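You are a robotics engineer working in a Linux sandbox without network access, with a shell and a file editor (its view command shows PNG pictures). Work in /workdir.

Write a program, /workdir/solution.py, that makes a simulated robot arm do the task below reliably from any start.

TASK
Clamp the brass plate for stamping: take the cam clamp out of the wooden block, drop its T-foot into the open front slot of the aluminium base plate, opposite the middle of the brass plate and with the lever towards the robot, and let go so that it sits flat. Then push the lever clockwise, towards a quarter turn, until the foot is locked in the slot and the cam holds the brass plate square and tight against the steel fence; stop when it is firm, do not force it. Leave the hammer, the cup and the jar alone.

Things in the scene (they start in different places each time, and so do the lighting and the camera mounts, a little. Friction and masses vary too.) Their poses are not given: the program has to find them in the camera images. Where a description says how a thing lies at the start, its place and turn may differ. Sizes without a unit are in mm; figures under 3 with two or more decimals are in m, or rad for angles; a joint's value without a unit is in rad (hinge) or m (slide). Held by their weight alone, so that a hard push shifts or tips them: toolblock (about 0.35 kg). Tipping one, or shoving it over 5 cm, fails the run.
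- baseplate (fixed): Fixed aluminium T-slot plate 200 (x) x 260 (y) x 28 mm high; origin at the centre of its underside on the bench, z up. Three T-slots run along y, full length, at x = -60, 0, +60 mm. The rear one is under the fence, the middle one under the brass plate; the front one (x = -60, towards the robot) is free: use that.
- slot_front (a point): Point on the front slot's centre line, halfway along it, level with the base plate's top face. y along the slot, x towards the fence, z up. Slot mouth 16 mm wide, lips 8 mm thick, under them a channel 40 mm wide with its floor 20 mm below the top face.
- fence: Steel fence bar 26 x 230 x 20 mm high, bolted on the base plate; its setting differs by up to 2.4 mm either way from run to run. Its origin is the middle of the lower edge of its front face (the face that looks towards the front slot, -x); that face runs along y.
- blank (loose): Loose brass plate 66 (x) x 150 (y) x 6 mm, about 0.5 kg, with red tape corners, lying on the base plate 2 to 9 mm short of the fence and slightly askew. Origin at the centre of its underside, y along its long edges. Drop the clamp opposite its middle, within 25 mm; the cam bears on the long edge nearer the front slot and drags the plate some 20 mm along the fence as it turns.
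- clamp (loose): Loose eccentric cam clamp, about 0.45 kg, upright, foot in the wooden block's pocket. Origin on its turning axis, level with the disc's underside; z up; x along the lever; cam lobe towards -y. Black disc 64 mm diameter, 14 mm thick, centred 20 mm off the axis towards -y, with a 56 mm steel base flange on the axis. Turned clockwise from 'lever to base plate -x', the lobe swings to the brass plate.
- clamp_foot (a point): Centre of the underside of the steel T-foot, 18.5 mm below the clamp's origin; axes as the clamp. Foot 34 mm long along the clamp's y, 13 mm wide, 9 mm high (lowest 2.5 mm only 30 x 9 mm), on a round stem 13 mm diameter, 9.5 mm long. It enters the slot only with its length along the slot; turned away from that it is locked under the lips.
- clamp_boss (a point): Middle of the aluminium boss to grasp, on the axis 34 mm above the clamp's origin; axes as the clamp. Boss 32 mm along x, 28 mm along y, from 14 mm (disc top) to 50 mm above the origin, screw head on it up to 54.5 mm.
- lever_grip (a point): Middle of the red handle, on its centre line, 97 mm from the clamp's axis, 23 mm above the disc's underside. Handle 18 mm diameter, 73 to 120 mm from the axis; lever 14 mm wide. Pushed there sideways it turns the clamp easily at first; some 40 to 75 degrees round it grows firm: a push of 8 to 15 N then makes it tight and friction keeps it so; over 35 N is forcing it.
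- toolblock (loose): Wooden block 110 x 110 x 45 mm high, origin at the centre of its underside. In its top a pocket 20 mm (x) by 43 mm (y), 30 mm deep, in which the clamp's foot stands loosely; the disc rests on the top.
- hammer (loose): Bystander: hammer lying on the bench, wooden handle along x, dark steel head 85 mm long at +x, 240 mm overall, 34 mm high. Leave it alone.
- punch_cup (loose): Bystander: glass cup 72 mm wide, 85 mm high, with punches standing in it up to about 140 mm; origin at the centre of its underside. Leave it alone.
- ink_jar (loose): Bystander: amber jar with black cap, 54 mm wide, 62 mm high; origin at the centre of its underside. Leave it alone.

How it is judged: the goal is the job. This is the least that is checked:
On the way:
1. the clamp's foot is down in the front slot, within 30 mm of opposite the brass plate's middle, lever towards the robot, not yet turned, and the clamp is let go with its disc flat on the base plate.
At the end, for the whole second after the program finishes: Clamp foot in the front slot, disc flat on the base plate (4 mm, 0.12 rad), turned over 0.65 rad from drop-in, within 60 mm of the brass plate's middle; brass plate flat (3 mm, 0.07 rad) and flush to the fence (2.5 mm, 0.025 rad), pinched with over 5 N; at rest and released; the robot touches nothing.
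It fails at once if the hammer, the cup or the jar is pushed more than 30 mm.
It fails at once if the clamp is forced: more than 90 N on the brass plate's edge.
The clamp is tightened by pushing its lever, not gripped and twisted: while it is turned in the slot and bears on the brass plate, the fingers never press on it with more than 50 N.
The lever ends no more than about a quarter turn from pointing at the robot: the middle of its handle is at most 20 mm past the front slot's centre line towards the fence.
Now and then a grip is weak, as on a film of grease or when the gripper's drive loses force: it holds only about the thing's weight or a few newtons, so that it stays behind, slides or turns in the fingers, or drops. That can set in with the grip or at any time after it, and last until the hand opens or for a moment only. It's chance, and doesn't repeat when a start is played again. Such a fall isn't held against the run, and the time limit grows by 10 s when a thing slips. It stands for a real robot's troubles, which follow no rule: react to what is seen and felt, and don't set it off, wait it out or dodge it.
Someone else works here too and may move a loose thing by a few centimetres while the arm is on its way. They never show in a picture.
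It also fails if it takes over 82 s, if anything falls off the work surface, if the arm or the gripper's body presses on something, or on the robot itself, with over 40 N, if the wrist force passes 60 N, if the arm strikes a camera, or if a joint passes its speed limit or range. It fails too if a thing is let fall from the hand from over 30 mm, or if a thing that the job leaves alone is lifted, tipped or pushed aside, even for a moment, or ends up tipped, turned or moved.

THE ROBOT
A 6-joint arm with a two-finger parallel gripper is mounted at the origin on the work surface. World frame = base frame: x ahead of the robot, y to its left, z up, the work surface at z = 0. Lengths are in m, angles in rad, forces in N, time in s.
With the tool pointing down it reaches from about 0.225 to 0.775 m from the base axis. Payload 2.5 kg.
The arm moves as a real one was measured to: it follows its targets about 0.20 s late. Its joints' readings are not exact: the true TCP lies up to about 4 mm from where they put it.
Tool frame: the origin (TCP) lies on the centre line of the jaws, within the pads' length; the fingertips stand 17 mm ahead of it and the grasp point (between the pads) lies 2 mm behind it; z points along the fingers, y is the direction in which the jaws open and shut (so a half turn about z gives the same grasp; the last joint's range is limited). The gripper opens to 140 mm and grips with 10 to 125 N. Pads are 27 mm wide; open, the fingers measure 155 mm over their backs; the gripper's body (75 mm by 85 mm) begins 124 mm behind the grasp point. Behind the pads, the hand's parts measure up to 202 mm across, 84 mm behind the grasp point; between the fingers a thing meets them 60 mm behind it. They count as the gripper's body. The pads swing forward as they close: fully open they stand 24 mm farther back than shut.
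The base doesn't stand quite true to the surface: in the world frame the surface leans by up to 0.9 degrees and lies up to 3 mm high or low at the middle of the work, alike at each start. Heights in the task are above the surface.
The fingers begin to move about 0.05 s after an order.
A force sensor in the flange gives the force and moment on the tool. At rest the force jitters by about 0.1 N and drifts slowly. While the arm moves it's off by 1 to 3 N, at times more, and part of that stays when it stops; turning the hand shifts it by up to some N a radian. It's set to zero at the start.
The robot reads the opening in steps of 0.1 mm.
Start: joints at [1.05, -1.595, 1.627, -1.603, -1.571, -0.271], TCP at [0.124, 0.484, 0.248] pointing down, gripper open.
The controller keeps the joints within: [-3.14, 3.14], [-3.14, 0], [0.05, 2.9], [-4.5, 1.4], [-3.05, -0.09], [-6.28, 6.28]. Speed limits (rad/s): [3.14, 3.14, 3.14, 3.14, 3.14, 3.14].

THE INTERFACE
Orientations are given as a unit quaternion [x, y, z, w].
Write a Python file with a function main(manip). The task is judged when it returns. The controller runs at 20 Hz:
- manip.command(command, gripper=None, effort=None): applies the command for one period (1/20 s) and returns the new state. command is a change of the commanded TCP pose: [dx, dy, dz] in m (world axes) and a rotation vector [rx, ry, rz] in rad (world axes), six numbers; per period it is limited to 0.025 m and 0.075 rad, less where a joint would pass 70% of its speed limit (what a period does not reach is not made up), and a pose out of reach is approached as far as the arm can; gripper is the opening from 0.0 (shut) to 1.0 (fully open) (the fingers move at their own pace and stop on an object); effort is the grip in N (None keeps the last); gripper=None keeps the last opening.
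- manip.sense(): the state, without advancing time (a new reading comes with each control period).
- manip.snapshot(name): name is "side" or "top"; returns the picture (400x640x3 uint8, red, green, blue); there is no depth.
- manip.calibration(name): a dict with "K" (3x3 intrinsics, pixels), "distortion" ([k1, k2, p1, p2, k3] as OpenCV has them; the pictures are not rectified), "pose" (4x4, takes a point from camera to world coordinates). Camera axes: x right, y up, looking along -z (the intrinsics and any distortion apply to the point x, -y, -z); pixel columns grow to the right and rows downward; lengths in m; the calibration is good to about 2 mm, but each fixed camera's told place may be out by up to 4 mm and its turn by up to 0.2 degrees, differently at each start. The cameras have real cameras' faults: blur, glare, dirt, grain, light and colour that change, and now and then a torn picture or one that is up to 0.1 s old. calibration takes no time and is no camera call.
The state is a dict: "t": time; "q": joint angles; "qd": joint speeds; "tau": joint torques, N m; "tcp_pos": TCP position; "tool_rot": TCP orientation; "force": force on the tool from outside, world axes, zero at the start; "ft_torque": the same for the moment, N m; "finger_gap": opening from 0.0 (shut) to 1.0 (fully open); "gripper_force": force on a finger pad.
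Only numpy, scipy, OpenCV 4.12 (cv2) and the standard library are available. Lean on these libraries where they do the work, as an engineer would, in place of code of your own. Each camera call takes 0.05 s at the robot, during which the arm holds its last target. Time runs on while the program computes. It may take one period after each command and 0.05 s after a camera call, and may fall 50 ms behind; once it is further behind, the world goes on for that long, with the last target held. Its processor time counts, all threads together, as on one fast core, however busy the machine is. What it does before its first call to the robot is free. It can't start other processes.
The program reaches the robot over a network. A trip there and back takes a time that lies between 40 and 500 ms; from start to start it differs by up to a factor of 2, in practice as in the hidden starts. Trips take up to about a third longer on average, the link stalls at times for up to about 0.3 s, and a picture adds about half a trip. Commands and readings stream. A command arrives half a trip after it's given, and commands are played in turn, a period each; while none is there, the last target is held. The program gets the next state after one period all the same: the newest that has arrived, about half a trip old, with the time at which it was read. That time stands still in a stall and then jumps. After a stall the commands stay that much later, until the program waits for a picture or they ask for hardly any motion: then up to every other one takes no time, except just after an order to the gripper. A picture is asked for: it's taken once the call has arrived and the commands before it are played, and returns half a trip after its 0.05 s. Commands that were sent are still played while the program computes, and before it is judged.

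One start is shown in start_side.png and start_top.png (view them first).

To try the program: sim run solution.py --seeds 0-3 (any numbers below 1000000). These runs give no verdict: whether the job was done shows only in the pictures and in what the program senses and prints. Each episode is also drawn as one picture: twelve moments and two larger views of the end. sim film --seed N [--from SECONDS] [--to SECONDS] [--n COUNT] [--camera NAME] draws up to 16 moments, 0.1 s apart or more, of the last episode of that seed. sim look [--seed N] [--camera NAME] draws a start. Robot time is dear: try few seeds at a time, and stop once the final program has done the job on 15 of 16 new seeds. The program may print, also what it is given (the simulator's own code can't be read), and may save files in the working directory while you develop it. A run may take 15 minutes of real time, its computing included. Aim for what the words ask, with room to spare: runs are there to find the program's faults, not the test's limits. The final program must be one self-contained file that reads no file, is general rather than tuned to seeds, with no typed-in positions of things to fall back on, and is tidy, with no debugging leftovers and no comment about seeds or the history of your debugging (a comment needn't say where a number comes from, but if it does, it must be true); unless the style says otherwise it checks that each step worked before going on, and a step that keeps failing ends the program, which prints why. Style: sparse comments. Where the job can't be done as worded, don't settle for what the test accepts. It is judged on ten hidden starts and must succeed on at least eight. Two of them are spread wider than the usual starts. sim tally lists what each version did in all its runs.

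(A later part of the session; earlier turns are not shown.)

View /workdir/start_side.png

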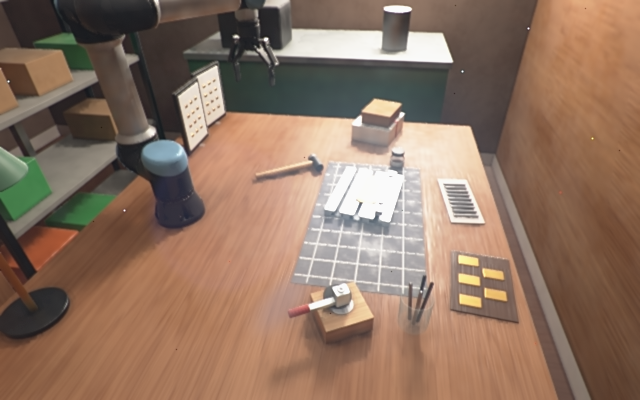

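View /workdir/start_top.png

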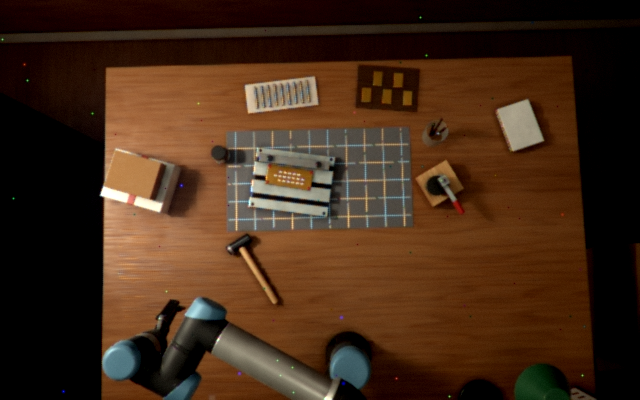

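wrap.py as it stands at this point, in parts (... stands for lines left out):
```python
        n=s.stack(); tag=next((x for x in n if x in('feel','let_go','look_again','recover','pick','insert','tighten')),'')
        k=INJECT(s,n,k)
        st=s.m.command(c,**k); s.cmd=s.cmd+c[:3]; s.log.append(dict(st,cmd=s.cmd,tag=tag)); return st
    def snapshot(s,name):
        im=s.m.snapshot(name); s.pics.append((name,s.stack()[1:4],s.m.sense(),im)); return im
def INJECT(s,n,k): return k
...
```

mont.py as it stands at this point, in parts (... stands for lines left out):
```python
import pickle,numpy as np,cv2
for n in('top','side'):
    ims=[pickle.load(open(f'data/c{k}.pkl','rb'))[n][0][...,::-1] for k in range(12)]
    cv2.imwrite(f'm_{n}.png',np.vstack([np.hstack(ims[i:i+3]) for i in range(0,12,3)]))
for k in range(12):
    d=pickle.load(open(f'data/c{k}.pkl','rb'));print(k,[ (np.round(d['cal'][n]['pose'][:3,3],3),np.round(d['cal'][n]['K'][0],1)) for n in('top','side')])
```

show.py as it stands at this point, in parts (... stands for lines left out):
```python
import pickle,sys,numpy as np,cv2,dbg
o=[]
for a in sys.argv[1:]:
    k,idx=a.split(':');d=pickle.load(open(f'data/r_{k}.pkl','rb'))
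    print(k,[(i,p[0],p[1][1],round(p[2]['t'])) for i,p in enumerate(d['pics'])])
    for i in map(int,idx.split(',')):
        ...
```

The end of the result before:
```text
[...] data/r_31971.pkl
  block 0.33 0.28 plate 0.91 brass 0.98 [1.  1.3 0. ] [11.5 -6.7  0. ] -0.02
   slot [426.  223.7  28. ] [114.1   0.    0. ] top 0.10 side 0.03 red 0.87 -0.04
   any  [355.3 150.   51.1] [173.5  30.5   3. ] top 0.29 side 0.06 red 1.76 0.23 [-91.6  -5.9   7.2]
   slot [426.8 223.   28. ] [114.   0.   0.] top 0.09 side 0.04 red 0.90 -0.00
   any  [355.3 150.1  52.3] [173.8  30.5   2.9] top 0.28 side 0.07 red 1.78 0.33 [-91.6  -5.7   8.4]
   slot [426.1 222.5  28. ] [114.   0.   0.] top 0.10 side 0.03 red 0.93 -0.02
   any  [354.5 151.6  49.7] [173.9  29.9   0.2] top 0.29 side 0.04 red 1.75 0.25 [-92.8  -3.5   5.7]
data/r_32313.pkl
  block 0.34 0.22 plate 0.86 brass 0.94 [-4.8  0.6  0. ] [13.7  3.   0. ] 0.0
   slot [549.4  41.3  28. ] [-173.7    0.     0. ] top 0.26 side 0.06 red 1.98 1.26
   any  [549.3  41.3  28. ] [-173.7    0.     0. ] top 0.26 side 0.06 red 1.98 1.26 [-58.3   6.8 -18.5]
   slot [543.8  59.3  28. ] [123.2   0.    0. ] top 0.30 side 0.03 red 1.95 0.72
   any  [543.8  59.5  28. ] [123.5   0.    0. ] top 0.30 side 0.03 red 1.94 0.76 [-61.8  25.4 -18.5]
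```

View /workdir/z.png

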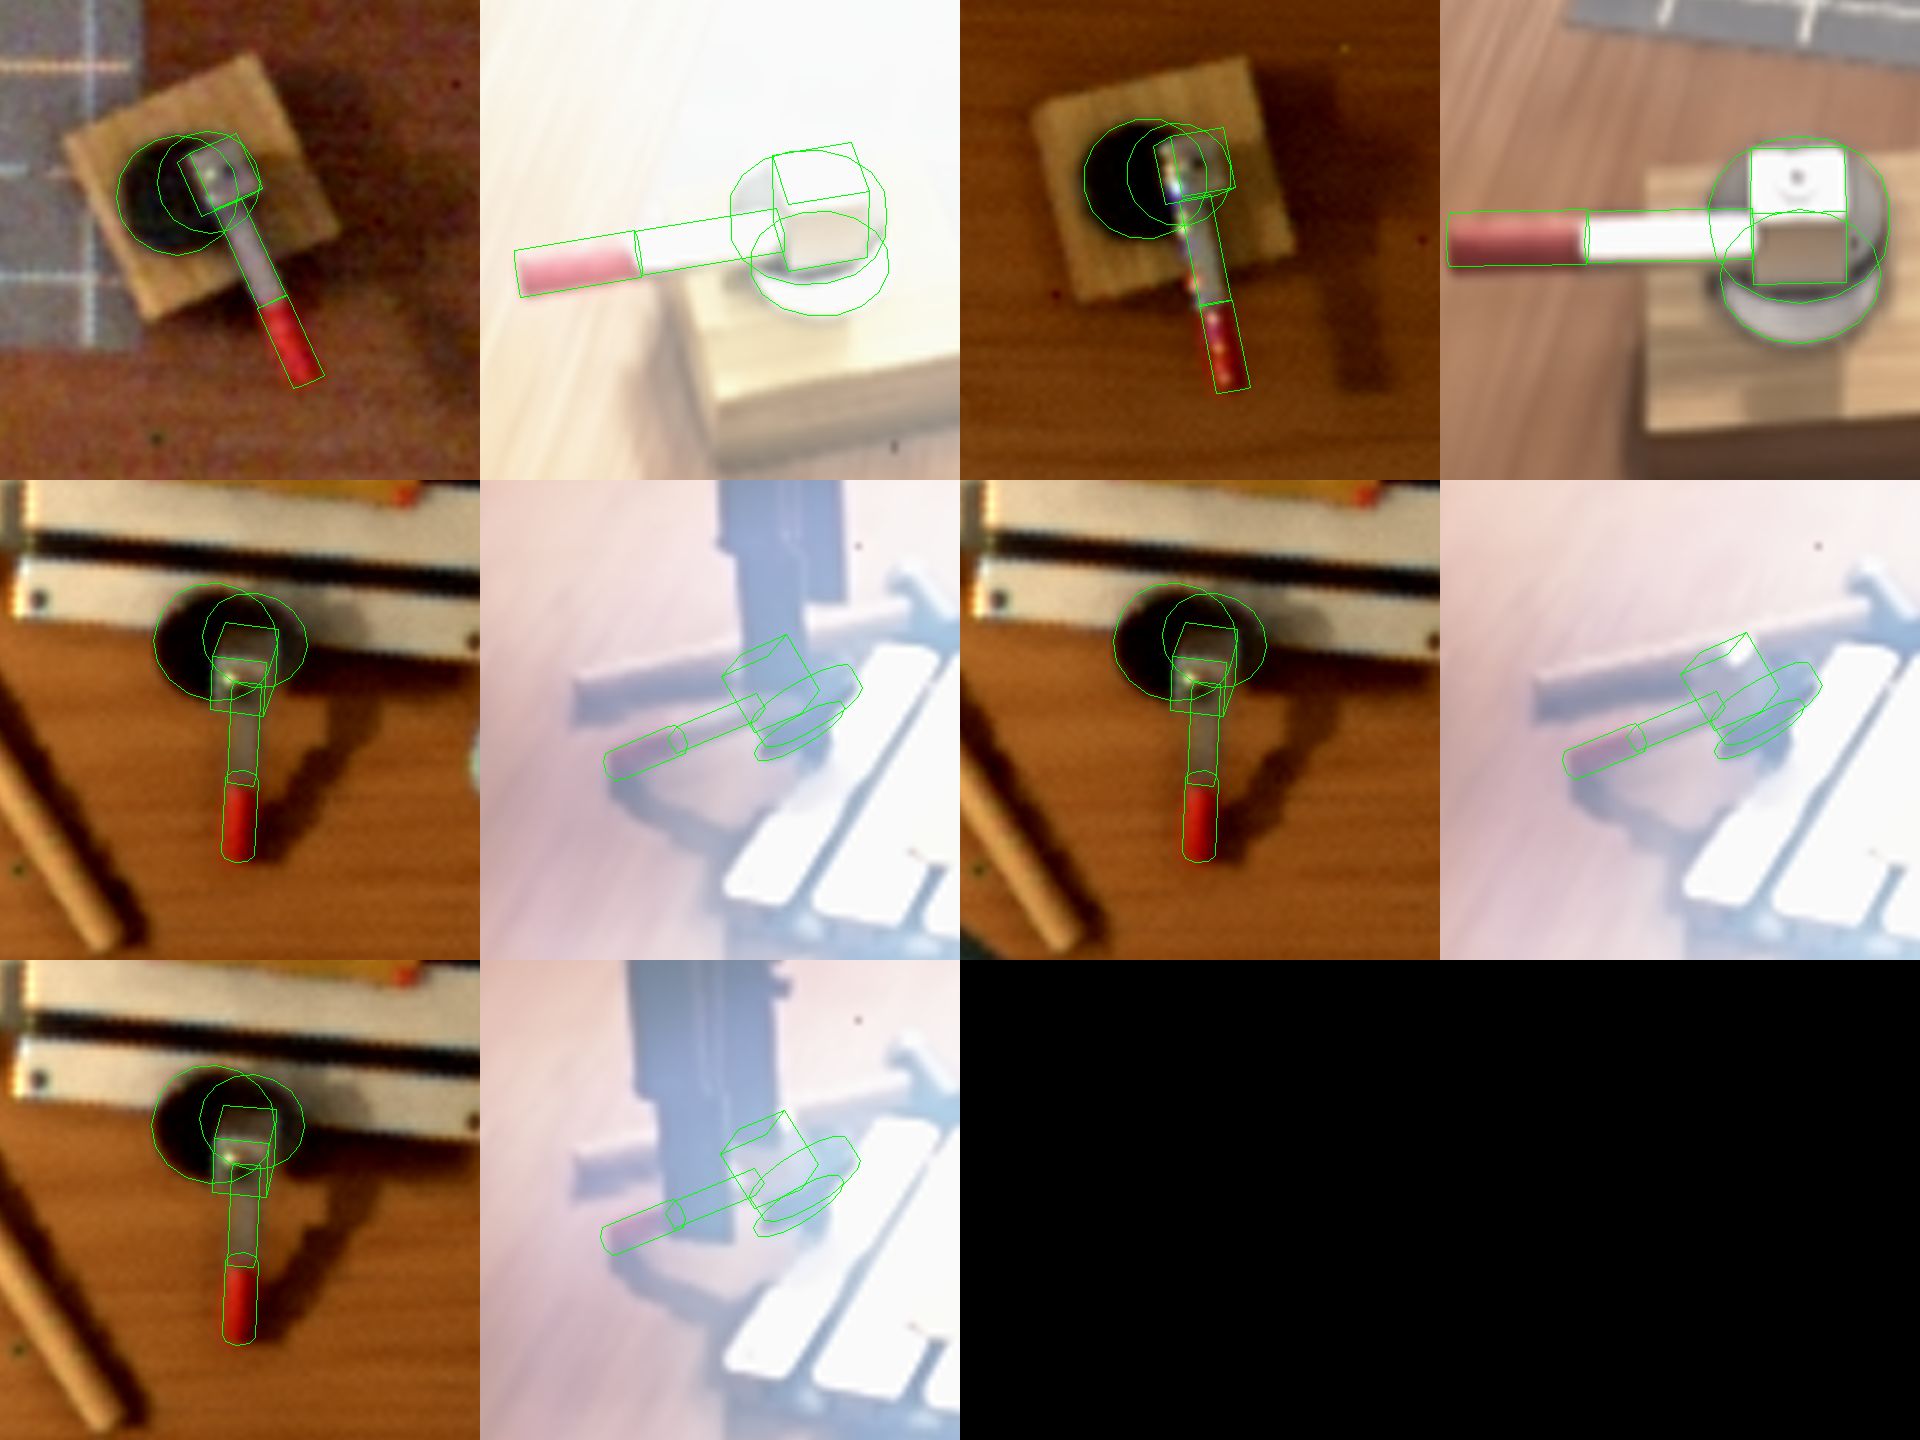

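```bash
cd /workdir; python3 - <<'E'
from ed import Ed
e=Ed()
e.span("    roughs = [best_round_handle([top]","    def placed",'''    roughs = [rough for place in red_places(shots, np.arange(8, 100, 7) * MM, centre, 0.25)
              for rough in swung(best_round_handle([top], place, rotations), 5)]
    rough = max(roughs, key=lambda pose: outline_match(top, pose) + 0.2 * handle_redness(top, pose))

''')
e.span("def swung","def find_clamp_in_block",'''def swung(pose, steps=1):
    """Poses turned a little either way about the handle, whose place the colours give best."""
    handle = pose(HANDLE)
    return [Pose(handle, 0.08 * k) * pose.shifted(-handle) for k in range(-steps, steps + 1)]


''')
e.rep('''def clamp_shows(shot, pose):
    return outline_match(shot, pose) > 0.16 and handle_redness(shot, pose) > 0.3''','''def clamp_shows(shots, pose):
    return any(outline_match(shot, pose) > 0.16 and handle_redness(shot, pose) > HANDLE_RED for shot in shots)''')
e.rep("CLAMP_MATCH = 0.13","HANDLE_RED = 0.55")
e.rep("    return best_fit(shots, [start for place in places for start in swung(best_round_handle(shots, place, rotations))])[0]",
"    starts = [start for place in places for start in swung(best_round_handle(shots, place, rotations), 2)]\n    return best_fit(shots, starts)[0]")
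e.rep("    starts = [placed(rot, HANDLE_TIP, level) for rot in turn(\"ZYX\", angles) for level in terrain.levels(rough(HANDLE_TIP))]",
"    starts = [placed(rot, HANDLE_TIP, level)\n              for level in terrain.levels(rough(HANDLE_TIP)) for rot in turn(\"ZYX\", angles)]")
e.span("def handle_offset","# Motion",'''def handle_rise(shot, pose):
    """How far above its expected place the handle shows, or None if it cannot be made out."""
    right, down, _ = shot.camera.pose.rot.T
    offsets = lattice(np.arange(-60, 31), np.arange(-14, 25, 2)) * MM
    points = pose(HANDLE_PROBES[:, :3] * MM) + (offsets @ [-down, right])[:, None]
    scores = shot.camera.sample(shot.cues[..., 0], points) @ HANDLE_PROBES[:, 3]
    return offsets[scores.argmax(), 0] if scores.max() > HANDLE_RED else None


''')
e.rep("pose(PROBES[None, :10, :3] * MM))[0] @ PROBES[:10, 3]","pose(HANDLE_PROBES[None, :, :3] * MM))[0] @ HANDLE_PROBES[:, 3]")
e.rep("(65, 24), (0, 42))])\n","(65, 24), (0, 42))])\nHANDLE_PROBES = PROBES[PROBES[:, 3] != 0]\n")
e.rep("        self.holding = False\n        self.usual","        self.held_gap = None\n        self.usual")
e.span("    def has_boss","    def load",'''    def gap_within(self, limits):
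        return limits[0] < self.gap < limits[1]

''')
e.rep('''        if self.holding and not self.has_boss():
            self.holding = False
''','''        if self.held_gap and not self.gap_within(self.held_gap):
            self.held_gap = None
''')
e.rep('''    def wait_until(''','''    def wait(self, duration):
        for _ in range(round(duration / DT)):
            self.step()

    def wait_until(''')
e.rep("def halt(self, back_off=0.0)","def halt(self, back_off)")
e.rep("GRIP_FORCE = 80.0\n","GRIP_FORCE = 80.0\nON_BOSS = (22 * MM, 31 * MM)\nON_ANYTHING = (5 * MM, 65 * MM)\n")
e.span("class Job","def main",'''class Job:
    def __init__(self, manip):
        self.top, self.side = Camera(manip, "top"), Camera(manip, "side")
        self.arm = Arm(manip)
        self.plate = self.brass = self.clamp = self.terrain = None
        self.side_match = 0.0
        self.doubted = None
        self.grip = None
        self.handle_rise = None

    def report(self, message):
        print(f"{self.arm.state['t']:5.1f} s  {message}")

    def run(self):
        self.survey()
        for _ in range(ATTEMPTS):
            try:
                if not self.ready_to_tighten():
                    self.pick()
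                    self.insert()
                    self.look_again()
                    if not self.ready_to_tighten():
                        raise Mishap("the clamp does not sit in the slot opposite the brass plate")
                self.tighten()
                self.look_again()
                self.check_result()
                return
            except Mishap as mishap:
                self.report(mishap)
            self.recover()
        raise GiveUp(f"the job still fails after {ATTEMPTS} attempts")

    # Looking

    def shoot(self):
        return [self.top.shoot(), self.side.shoot()]

    def survey(self):
        for _ in range(5):
            shots = self.shoot()
            clamp = find_clamp_in_block(shots)
            if not clamp_shows(shots, clamp):
                continue
            # Shift both cameras to agree on the clamp, halfway between what each of them says.
            seen = [fit_clamp([shot], clamp) for shot in shots]
            if min(match for _, match in seen) > 0.1:
                middle = np.mean([pose.pos for pose, _ in seen], 0)
                for shot, (pose, _) in zip(shots, seen):
                    shot.camera.shift += shot.camera.project(pose.pos) - shot.camera.project(middle)
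                clamp, _ = fit_clamp(shots, Pose(middle, clamp.rot))
            for shot in shots:
                self.plate, match = find_plate(shot)
                if match > PLATE_MATCH and self.note_brass(shot):
                    self.terrain = Terrain(self.plate, clamp.pos)
                    self.note_clamp(shots, clamp)
                    return
        raise GiveUp("could not find the clamp, the base plate and the brass plate in the pictures")

    def note_clamp(self, shots, pose):
        self.clamp = pose
        self.side_match = outline_match(shots[1], pose)

    def note_brass(self, shot):
        brass, match = find_brass(shot, self.plate)
        self.report(f"DBG brass {brass.pos / MM} {brass.yaw:.3f} {match:.2f}")
        if match > BRASS_MATCH:
            self.brass = brass
        return match > BRASS_MATCH

    def look_again(self):
        """Swing the arm out of both cameras' way and find the clamp and the brass plate."""
        arm = self.arm
        here = arm.target.pos
        for offset in (-0.55, 0.8, -0.7) if bearing(here) > -0.3 else (0.8, -0.5, 1.0):
            azimuth = bearing(here) + offset
            arm.move(Pose([0.42 * np.cos(azimuth), 0.42 * np.sin(azimuth), 0.31], turn("x", np.pi)), FAST, swing=True)
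            arm.settle()
            shots = self.shoot()
            clamp = find_clamp_in_slot(shots, self.plate)
            if not (clamp_shows(shots, clamp) and self.in_slot(clamp)):
                clamp = find_clamp_near(shots, here, self.terrain)
            self.report(f"DBG seen {self.plate.inv()(clamp.pos) / MM} tilt {np.degrees(clamp.tilt):.0f} {[round(float(outline_match(s, clamp)), 2) for s in shots]}")
            if clamp_shows(shots, clamp):
                self.note_clamp(shots, clamp)
                self.note_brass(shots[0]) or self.note_brass(shots[1])
                return
        raise GiveUp("lost sight of the clamp")

    def in_slot(self, clamp):
        x, _, z = self.plate.inv()(clamp.pos)
        return clamp.tilt < 0.05 and abs(z) < 4 * MM and abs(x - SLOT_X) < 9 * MM

    def lever_turn(self):
        return -wrap(self.clamp.yaw - self.plate.yaw - np.pi)

    def off_middle(self):
        return abs(self.plate.inv()(self.clamp.pos)[1] - self.brass.pos[1])

    def room_for_disc(self):
        """Gap between the brass plate's edge and the disc of a clamp that is dropped in opposite its middle."""
        return min(self.brass([-BRASS_HALF[0], y, 0])[0] for y in (0, 30 * MM)) - SLOT_X - DISC_RADIUS

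    def ready_to_tighten(self):
        locked = self.lever_turn() > LOCKED_TURN
        return self.in_slot(self.clamp) and (locked or self.off_middle() < 22 * MM and self.room_for_disc() > -3 * MM)

    def check_unmoved(self):
        if self.doubted is not None and np.linalg.norm(self.doubted.pos - self.clamp.pos) < 5 * MM:
            return
        if self.side_match > 0.1:
            seen, match = fit_clamp([self.side.shoot()], self.clamp)
            self.report(f"DBG hover {match:.2f} {self.side_match:.2f} {(seen.pos - self.clamp.pos) / MM}")
            moved = match < 0.65 * self.side_match or np.linalg.norm(seen.pos - self.clamp.pos) > 7 * MM
        else:
            moved = self.clamp.tilt == 0 and handle_redness(self.top.shoot(), self.clamp) < HANDLE_RED
        if moved:
            self.doubted = self.clamp
            raise Mishap("the clamp does not seem to be where it was")

    def check_grip(self):
        """The handle shows at once if the clamp has turned or slid in the fingers since the last check."""
        for _ in range(2):
            rise = handle_rise(self.side.shoot(), self.arm.tcp * self.grip.inv())
            self.report(f"DBG grip {rise and round(rise / MM)}")
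            if rise is None:
                return
            if abs(rise - (self.handle_rise or 0)) < (14 * MM if self.handle_rise is None else 9 * MM):
                self.handle_rise = rise
                return
        raise Mishap("the clamp has shifted in the fingers")

    # Handling

    def pick(self):
        arm, clamp = self.arm, self.clamp
        # A clamp that leans towards the robot is held askew if that keeps the wrist away from the base.
        for pitch in np.radians([0, 10, 20, 30]):
            self.grip = tool_on_clamp(GRASP_HEIGHT * UP, pitch)
            grasp = clamp * self.grip
            if clamp.tilt <= pitch + 0.05 or np.hypot(*grasp([0, 0, -WRIST_TO_TCP - 0.06])[:2]) > 0.28:
                break
        hover = grasp.shifted(-55 * MM * grasp.rot[:, 2])
        arm.set_gap(GRASP_OPENING)
        arm.move(Pose([*hover.pos[:2], 0.2], hover.rot), FAST, swing=True)
        arm.move(hover, 0.3)
        arm.settle()
        self.check_unmoved()

        if clamp.tilt > 0.05:
            arm.move(grasp.shifted(-8 * MM * grasp.rot[:, 2]), 0.08)
            if arm.feel(grasp.rot[:, 2], 7 * MM, 3.0, 2.4 * MM):
                arm.move(arm.target.shifted(-6 * MM * grasp.rot[:, 2]), 0.05, guarded=False)
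        else:
            arm.move(grasp, 0.09)
        arm.settle()
        arm.set_gap(0)
        arm.wait_until(lambda: arm.state["gripper_force"] > 0.7 * GRIP_FORCE or arm.gap < 20 * MM, 1.5)
        if not arm.gap_within(ON_BOSS):
            raise Mishap(f"missed the boss: the fingers closed to {arm.gap / MM:.0f} mm")
        arm.held_gap = ON_BOSS
        self.handle_rise = None
        self.check_grip()
        arm.move(arm.target.shifted(max(45 * MM, 0.08 - clamp.pos[2]) * UP), 0.1, guarded=False)
        arm.settle()
        self.check_grip()
        self.note_brass(self.top.shoot())
        self.report("lifted the clamp")

    def foot_at(self, x, y, z):
        """Tool pose that puts the foot at a point of the base plate, with the lever towards the robot."""
        return self.plate * Pose([x, y, z + FOOT_DEPTH], np.pi) * self.grip

    def find_slot(self):
        """Touch the base plate's top and front edge; returns the tool pose with the foot at the slot's mouth."""
        arm, ahead, middle = self.arm, self.plate.rot[:, 0], self.brass.pos[1]
        strip = (PLATE_FRONT + SLOT_X - SLOT_HALF_WIDTH) / 2
        if self.plate.inv()(arm.target.pos)[1] < -0.2:
            arm.move(self.foot_at(PLATE_FRONT - 10 * MM, -PLATE_HALF[1], 40 * MM), 0.35)
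        arm.move(self.foot_at(strip, middle, 26 * MM), 0.3)
        arm.settle()
        self.check_grip()

        arm.move(self.foot_at(strip, middle, (12 if self.handle_rise is not None else 17) * MM), 0.06)
        on_top = arm.feel(-UP, 28 * MM, 2.5, 2.1 * MM)
        if on_top is None:
            raise Mishap("the foot did not meet the base plate's top")

        beside = on_top.shifted((PLATE_FRONT - 18 * MM - strip) * ahead)
        arm.move(on_top.shifted(5 * MM * UP), 0.06, guarded=False)
        arm.move(beside.shifted(3 * MM * UP), 0.12)
        if arm.feel(-UP, 9 * MM, 3.0, 2.6 * MM):
            raise Mishap("the foot is not clear of the base plate's edge")
        at_edge = arm.feel(ahead, 26 * MM, 1.3, 2.8 * MM)
        if at_edge is None:
            raise Mishap("the foot did not meet the base plate's front edge")

        level = at_edge.shifted((on_top.pos - at_edge.pos)[2] * UP)
        arm.move(at_edge.shifted(-3 * MM * ahead), 0.06, guarded=False)
        arm.move(level.shifted(-3 * MM * ahead + 5 * MM * UP), 0.08)
        mouth = level.shifted((SLOT_X - PLATE_FRONT + FOOT_HALF_WIDTH) * ahead)
        self.report(f"DBG mouth {(mouth.pos - self.foot_at(SLOT_X, middle, 0).pos) @ self.plate.rot / MM}")
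        return mouth

    def push_brass_back(self, mouth):
        """Slide the brass plate towards the fence with the clamp's foot, to make room for the disc."""
        arm, ahead = self.arm, self.plate.rot[:, 0]
        self.report("the brass plate is in the disc's way: pushing it back")
        skimming = mouth.shifted(1.5 * MM * UP)
        arm.move(skimming.shifted(min(0, self.room_for_disc() + 10 * MM) * ahead), 0.08)
        arm.move(skimming.shifted((DISC_RADIUS + 7 * MM - FOOT_HALF_WIDTH) * ahead), 0.035)
        arm.settle()

    def insert(self):
        arm, ahead = self.arm, self.plate.rot[:, 0]
        mouth = self.find_slot()
        on_brass = self.room_for_disc() < 1.5 * MM
        nudges = [-2.5 * MM, 2.5 * MM]
        entry = mouth
        for _ in range(4):
            if on_brass:
                self.push_brass_back(mouth)
            arm.move(entry.shifted(3.5 * MM * UP), 0.12)
            arm.settle()
            self.check_grip()
            seat = arm.feel(-UP, FOOT_DEPTH + 9 * MM, 3.0, 2.2 * MM)
            if seat is None:
                raise Mishap("the clamp met nothing at the slot")
            depth = mouth.pos[2] - seat.pos[2]
            self.report(f"the foot is {depth / MM:.1f} mm down the slot")
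            on_brass = not on_brass and abs(FOOT_DEPTH - BRASS_THICKNESS - depth) < 1.5 * MM
            if not on_brass:
                if depth > 10 * MM:
                    self.let_go()
                    return
                if not nudges:
                    break
                entry = mouth.shifted(nudges.pop() * ahead)
            arm.move(seat.shifted((depth + 3.5 * MM) * UP), 0.05, guarded=False)
        raise Mishap("the foot would not go down the slot")

    def let_go(self):
        arm = self.arm
        arm.held_gap = None
        arm.wait(0.2)
        arm.set_gap(GRASP_OPENING)
        if not arm.wait_until(lambda: arm.gap > GRASP_OPENING - 5 * MM, 2.5):
            raise GiveUp("the fingers do not open")
        self.rise()

    def rise(self):
        arm = self.arm
        back = -arm.target.rot[:, 2]
        if arm.target.pos[2] < 0.17:
            arm.move(arm.target.shifted((0.17 - arm.target.pos[2]) / back[2] * back), 0.3, guarded=False)

    def recover(self):
        """Put down whatever is still in the fingers, get clear and look again."""
        arm = self.arm
        for _ in range(3):
            try:
                arm.held_gap = None
                arm.wait(0.4)
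                if arm.gap_within(ON_ANYTHING):
                    arm.held_gap = ON_ANYTHING
                    self.put_down()
                elif arm.gap > ON_ANYTHING[0]:
                    self.let_go()
                self.rise()
                self.look_again()
                return
            except Mishap as mishap:
                self.report(mishap)
        raise GiveUp("could not get the arm clear")

    def put_down(self):
        arm = self.arm
        arm.move(arm.target.shifted(2 * MM * UP), 0.05, guarded=False)
        if arm.feel(-UP, 0.1, 3.0, 2.6 * MM) is None:
            raise GiveUp("found nothing to put the clamp down on")
        self.let_go()

    def tighten(self):
        arm = self.arm
        start = self.lever_turn()
        along = self.plate.inv()(self.clamp.pos)[1]

        def pusher(angle, height=0.0):
            """The shut fingers against the handle. The cam rolls along the brass plate, and the clamp with it."""
            rolled = 18 * MM * (np.clip(angle, 0, 1) - np.clip(start, 0, 1))
            clamp = self.plate * Pose([SLOT_X, along + rolled, 0], np.pi - angle)
            return clamp * tool_on_clamp([HANDLE[0], 16.5 * MM, 12 * MM + FINGERTIP + height])

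        def push():
            return (arm.load() - zero) @ arm.target.rot[:, 1]

        def push_until(force, speed):
            nonlocal angle
            for _ in range(round(25 / DT)):
                if push() > force:
                    return
                if angle > np.pi / 2:
                    break
                lead = (arm.tcp.pos - arm.target.pos) @ arm.target.rot[:, 1]
                if lead < max(0.45 * speed(), 3 * MM):
                    angle += speed() * DT / HANDLE[0]
                arm.step(pusher(angle))
            leave()
            raise GiveUp("the lever did not grow firm within a quarter turn")

        def leave():
            arm.move(pusher(angle - 0.15), 0.06, guarded=False)
            self.rise()

        angle = start - 0.22
        arm.set_gap(0)
        arm.move(pusher(angle, 0.06), FAST)
        arm.move(pusher(angle), 0.12)
        arm.settle()
        zero = arm.load(3)

        free_speed = 35 * MM if start < LOCKED_TURN else 10 * MM
        push_until(FIRM_PUSH / 2, lambda: np.interp(angle, [0.35, 0.55], [free_speed, 10 * MM]))
        # Take back the travel still on its way, then creep up to the firm push.
        angle = min(angle - np.arange(0, 0.2, 0.002), key=lambda a: np.linalg.norm(pusher(a - 0.01).pos - arm.tcp.pos))
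        arm.step(pusher(angle))
        arm.wait(0.4)
        push_until(FIRM_PUSH, lambda: np.interp(push(), [4, FIRM_PUSH], [4 * MM, 1 * MM]))
        arm.wait(0.5)
        self.report(f"the lever is firm under a push of {push():.1f} N")
        leave()

    def check_result(self):
        turned = self.lever_turn()
        if not self.in_slot(self.clamp):
            raise GiveUp("the lever was firm, but the clamp does not look seated in the slot")
        if turned < MIN_TURN:
            raise Mishap(f"the lever stopped after only {np.degrees(turned):.0f} degrees")
        if abs(self.brass.yaw) > 0.06 or self.off_middle() > 55 * MM:
            raise GiveUp("the lever is firm, but the brass plate does not look square in front of the cam")
        self.report(f"clamped, with the lever turned by {np.degrees(turned):.0f} degrees")


''')
e.rep("MIN_TURN = 0.65","LOCKED_TURN = 0.25\nMIN_TURN = 0.65")
e.rep("SLOT_X = -60 * MM\n","SLOT_X = -60 * MM\nSLOT_HALF_WIDTH = 8 * MM\n")
e.rep("band(x - SLOT_X, 8 * MM), band(x, 8 * MM)","band(x - SLOT_X, SLOT_HALF_WIDTH), band(x, SLOT_HALF_WIDTH)")
e.save()
w=Ed('wrap.py')
w.rep("        k=INJECT","        if s.log and s.log[-1]['t']>79 and not s.mem.get('d'): s.mem['d']=1; s.dump()\n        k=INJECT")
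w.rep("    def snapshot","    def dump(s): _p.dump(dict(log=s.log,pics=s.pics,cal={n:s.m.calibration(n) for n in('top','side')}),open('/workdir/data/r_%d.pkl'%s.key,'wb'))\n    def snapshot")
w.save()
E
export OPENBLAS_NUM_THREADS=1; python3 - <<'E'
from t5 import *
o=[]
for k in range(12):
    d=pickle.load(open(f'data/c{k}.pkl','rb'));cams=[Camera(M(d['cal']),n) for n in('top','side')]
    for j in (0,3):
        sh=[shot(c,d[c.name][j]) for c in cams];P,T,C=survey(sh);print('      ',E(C,sh),clamp_shows(sh,C))
for k in(30766,29291,32313,29949):
    d=pickle.load(open(f'data/r_{k}.pkl','rb'));cams=[Camera(M(d['cal']),n) for n in('top','side')];p=d['pics']
    P,T,C=survey([shot(cams[0],p[0][3]),shot(cams[1],p[1][3])]);s=shot(cams[0],p[-2][3]);B,m=find_brass(s,P);print(B.yaw,m)
    x,y=np.mgrid[130:-130:-.6,150:-150:-.6]*MM
    v=s.plan_view(s.image,P,x,y).astype(np.uint8)[...,::-1].copy();f=lambda x,y:(int((150-y)/.6),int((130-x)/.6))
    cv2.polylines(v,[np.array([f(*(B(np.array([a*33,b*75,0])*MM)[:2]/MM)) for a,b in((1,1),(1,-1),(-1,-1),(-1,1))])],True,(255,0,0));o.append(v)
cv2.imwrite('z.png',dbg.grid(o,4))
E
cat solution.py wrap.py > dev.py; sim run dev.py --seeds 27-29 | grep -v -E "drawn|printed"
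```

View /workdir/z.png

```text
  block 0.35 0.22 plate 0.83 brass 0.98 [ 4.9 -1.2  0. ] [14.1  0.2  0. ] 0.0
       [ 489.1 -186.6   45. ] [-124.5    0.     0. ] top 0.34 side 0.21 red 1.92 1.92 True
  block 0.35 0.22 plate 0.83 brass 0.98 [ 0.7 -0.   0. ] [14.1  1.8  0. ] 0.0
       [ 489.8 -186.5   45. ] [-125.1    0.     0. ] top 0.33 side 0.19 red 1.94 1.89 True
  block 0.32 0.27 plate 0.91 brass 0.99 [-2.1 -0.2  0. ] [12.5 13.4  0. ] 0.02
       [ 563.3 -280.1   45. ] [-169.1    0.     0. ] top 0.32 side 0.27 red 1.95 1.50 True
  block 0.32 0.27 plate 0.91 brass 0.99 [-0.5  0.1  0. ] [12.7 13.2  0. ] 0.02
       [ 563.7 -280.    45. ] [-169.1    0.     0. ] top 0.31 side 0.27 red 1.95 1.41 True
  block 0.31 0.34 plate 0.86 brass 0.95 [-0.8 -2.1  0. ] [12.6 -2.9  0. ] 0.03
       [ 461.9 -362.2   45. ] [-176.2    0.     0. ] top 0.32 side 0.34 red 1.94 1.83 True
  block 0.32 0.34 plate 0.86 brass 0.95 [0.  0.1 0. ] [12.6 -2.7  0. ] 0.03
       [ 462.1 -361.5   45. ] [-175.8    0.     0. ] top 0.30 side 0.34 red 1.95 1.76 True
  block 0.34 0.31 plate 0.87 brass 0.99 [ 2.8 -0.8  0. ] [ 13.3 -17.6   0. ] -0.01
       [ 456.2 -299.9   45. ] [-178.8    0.     0. ] top 0.34 side 0.31 red 1.94 1.66 True
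  block 0.34 0.31 plate 0.86 brass 0.98 [ 0.  0. -0.] [ 13.1 -17.6   0. ] -0.02
       [ 455.9 -299.9   45. ] [-178.6    0.     0. ] top 0.33 side 0.31 red 1.97 1.61 True
  block 0.32 0.30 plate 0.81 brass 0.97 [-5. 12.  0.] [10.1 12.5  0. ] 0.0
       [ 521.9 -403.8   45. ] [164.7   0.    0. ] top 0.32 side 0.30 red 1.92 1.96 True
  block 0.32 0.30 plate 0.81 brass 0.97 [0. 0. 0.] [10.1 12.4  0. ] 0.0
       [ 520.7 -400.5   45. ] [164.   0.   0.] top 0.30 side 0.11 red 1.92 1.08 True
  block 0.31 0.28 plate 0.91 brass 0.98 [-0.8 -4.9 -0. ] [13.5  6.8  0. ] 0.01
       [ 526.5 -372.5   45. ] [138.3   0.    0. ] top 0.31 side 0.28 red 1.73 1.87 True
  block 0.31 0.28 plate 0.91 brass 0.98 [0.  0.2 0. ] [13.7  7.4  0. ] 0.01
       [ 526.6 -372.3   45. ] [138.5   0.    0. ] top 0.28 side 0.25 red 1.84 1.76 True
  block 0.33 0.25 plate 0.83 brass 0.98 [ 0.5 -1.2  0. ] [12.7 -6.   0. ] -0.02
       [ 458.2 -228.1   45. ] [171.2   0.    0. ] top 0.33 side 0.25 red 1.93 1.95 True
  block 0.33 0.25 plate 0.83 brass 0.97 [-0.   0.1  0. ] [12.7 -6.   0. ] -0.02
       [ 458.3 -228.5   45. ] [171.1   0.    0. ] top 0.33 side 0.25 red 1.94 1.96 True
  block 0.34 0.22 plate 0.91 brass 0.99 [ 3.5 -4.3  0. ] [ 13.6 -25.5   0. ] 0.02
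       [ 457.8 -231.2   45. ] [-179.1    0.     0. ] top 0.34 side 0.22 red 1.94 1.69 True
  block 0.35 0.21 plate 0.91 brass 0.99 [0.3 0.2 0. ] [ 13.6 -25.5   0. ] 0.02
       [ 458.8 -232.3   45. ] [-179.    0.    0.] top 0.34 side 0.16 red 1.94 1.62 True
  block 0.34 0.25 plate 0.90 brass 0.96 [1.6 1.1 0. ] [12.8 -5.7  0. ] -0.02
       [ 447.2 -267.1   45. ] [178.2   0.    0. ] top 0.34 side 0.25 red 1.93 1.43 True
  block 0.35 0.25 plate 0.88 brass 0.97 [-0.1  0.   0. ] [12.9 -5.5  0. ] -0.02
       [ 446.8 -267.4   45. ] [177.7   0.    0. ] top 0.34 side 0.24 red 1.92 1.37 True
  block 0.32 0.24 plate 0.82 brass 0.96 [5.3 0.5 0. ] [13.2 13.7  0. ] -0.02
       [ 369.7 -380.9   45. ] [127.7   0.    0. ] top 0.32 side 0.24 red 1.89 1.73 True
  block 0.30 0.24 plate 0.82 brass 0.94 [0.4 0.8 0. ] [13.  12.6  0. ] -0.02
       [ 369.  -380.9   45. ] [127.4   0.    0. ] top 0.27 side 0.22 red 1.81 1.62 True
  block 0.34 0.17 plate 0.91 brass 0.99 [ 0.2 -5.1  0. ] [12.3  8.   0. ] -0.0
       [ 409.9 -387.2   45. ] [159.2   0.    0. ] top 0.34 side 0.17 red 1.94 1.04 True
  block 0.34 0.17 plate 0.91 brass 0.99 [0.3 0.2 0. ] [12.2  8.   0. ] -0.0
       [ 410.1 -387.1   45. ] [160.   0.   0.] top 0.31 side 0.15 red 1.96 0.80 True
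  block 0.27 0.32 plate 0.79 brass 0.98 [-5.1 -1.3  0. ] [ 12.9 -21.4   0. ] 0.03
       [ 561.9 -396.2   45. ] [171.   0.   0.] top 0.27 side 0.32 red 1.65 1.31 True
  block 0.27 0.29 plate 0.75 brass 0.99 [-0.4  0.1  0. ] [ 13.5 -22.3   0. ] 0.03
       [ 563.7 -396.1   45. ] [170.9   0.    0. ] top 0.23 side 0.29 red 1.88 1.83 True
  block 0.20 0.33 plate 0.91 brass 0.97 [-1.8  7.5  0. ] [11.8 15.6  0. ] 0.01
-0.030230386352932327 0.9506030338642915
  block 0.32 0.26 plate 0.84 brass 0.99 [-4.4 -4.9  0. ] [11.8 21.5  0. ] -0.01
0.002401253958517426 0.9742917504273791
  block 0.34 0.22 plate 0.86 brass 0.94 [-4.8  0.6  0. ] [13.7  3.   0. ] 0.0
-0.0014662875069825505 0.9359555392050494
  block 0.31 0.29 plate 0.89 brass 0.97 [-3.6  1.3  0. ] [13.  -9.8  0. ] -0.01
-0.001531610306773388 0.9626766365265756
seed 27: ran (49.41 s, 0.94 s of it while the program computed)
  peaks (forces smoothed over 0.04 s; joint_speed as a share of its limit): {'wrist_N': 12.98, 'joint_speed': 0.55}
    key 29488
      0.0 s  DBG brass [ 13.4 -23.5   0. ] -0.015 0.99
      5.4 s  DBG hover 0.23 0.27 [ 0.3 -0.6  0. ]
      7.5 s  DBG grip 2
      9.1 s  DBG grip 1
      9.1 s  DBG brass [ 13.4 -23.4   0. ] -0.016 0.99
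      9.1 s  lifted the clamp
     12.3 s  DBG grip -5
     21.1 s  DBG mouth [3.6 0.  2.6]
     22.4 s  DBG grip -2
     26.5 s  the foot is 17.1 mm down the slot
     29.4 s  DBG seen [-59.5 -23.5   0. ] tilt 0 [0.26, 0.09]
     29.4 s  DBG brass [ 13.7 -23.3   0. ] -0.013 0.99
     44.3 s  the lever is firm under a push of 10.6 N
     47.5 s  DBG seen [-61.2  -4.3   0. ] tilt 0 [0.25, 0.05]
     47.5 s  DBG brass [ 20.8 -28.7   0. ] -0.006 0.97
     47.5 s  clamped, with the lever turned by 66 degrees
seed 28: ran (48.08 s, 1.18 s of it while the program computed)
  peaks (forces smoothed over 0.04 s; joint_speed as a share of its limit): {'wrist_N': 20.05, 'joint_speed': 0.6}
    key 31752
      0.0 s  DBG brass [-8.  10.3  0. ] 0.004 0.99
      5.2 s  DBG hover 0.24 0.26 [-0.4 -0.4  0. ]
      7.4 s  DBG grip 2
      8.9 s  DBG grip 2
      8.9 s  DBG brass [-8.  10.3  0. ] 0.003 0.99
      8.9 s  lifted the clamp
     12.2 s  DBG grip -1
     21.4 s  DBG mouth [ 7.8 -0.   4.1]
     21.4 s  the brass plate is in the disc's way: pushing it back
     25.3 s  DBG grip 2
     29.6 s  the foot is 18.5 mm down the slot
     32.6 s  DBG seen [-58.2  14.8   0. ] tilt 0 [0.28, 0.09]
     32.6 s  DBG brass [11.3 10.9  0. ] 0.009 0.99
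     43.2 s  the lever is firm under a push of 11.3 N
     46.2 s  DBG seen [-61.   26.6   0. ] tilt 0 [0.27, 0.08]
     46.2 s  DBG brass [16.7  8.1  0. ] -0.005 0.98
     46.2 s  clamped, with the lever turned by 44 degrees
seed 29: ran (61.08 s, 1.76 s of it while the program computed)
  peaks (forces smoothed over 0.04 s; joint_speed as a share of its limit): {'wrist_N': 29.43, 'joint_speed': 0.58}
    key 31971
      0.0 s  DBG brass [11.5 -6.7  0. ] -0.022 0.98
      5.9 s  DBG hover 0.23 0.27 [-0.3  0.4  0. ]
      8.4 s  DBG grip 4
      9.6 s  the clamp slipped out of the fingers
     12.9 s  DBG seen [ 154.6 -491.3   17. ] tilt 0 [0.33, 0.28]
     12.9 s  DBG brass [-52.  101.6   0. ] -0.561 0.37
     12.9 s  DBG brass [ 10.1 -10.3   0. ] -0.009 0.77
     17.1 s  DBG hover 0.23 0.28 [-0.   0.4  0. ]
     19.4 s  DBG grip 4
     21.2 s  DBG grip 4
     21.2 s  DBG brass [11.5 -6.6  0. ] -0.022 0.98
     21.2 s  lifted the clamp
     25.4 s  DBG grip None
     35.3 s  DBG mouth [4.7 0.  5.4]
     36.5 s  DBG grip None
     41.7 s  the foot is 18.4 mm down the slot
     44.6 s  DBG seen [-59.1  -3.7   0. ] tilt 0 [0.31, 0.04]
     44.6 s  DBG brass [11.8 -6.8  0. ] -0.028 0.97
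     56.1 s  the lever is firm under a push of 11.4 N
     59.0 s  DBG seen [-61.9   2.7   0. ] tilt 0 [0.28, 0.04]
     59.0 s  DBG brass [16.1 19.3  0. ] 0.039 0.81
     59.0 s  DBG brass [ 12.  -14.1   0. ] -0.003 0.83
     59.0 s  clamped, with the lever turned by 47 degrees
3 run
```

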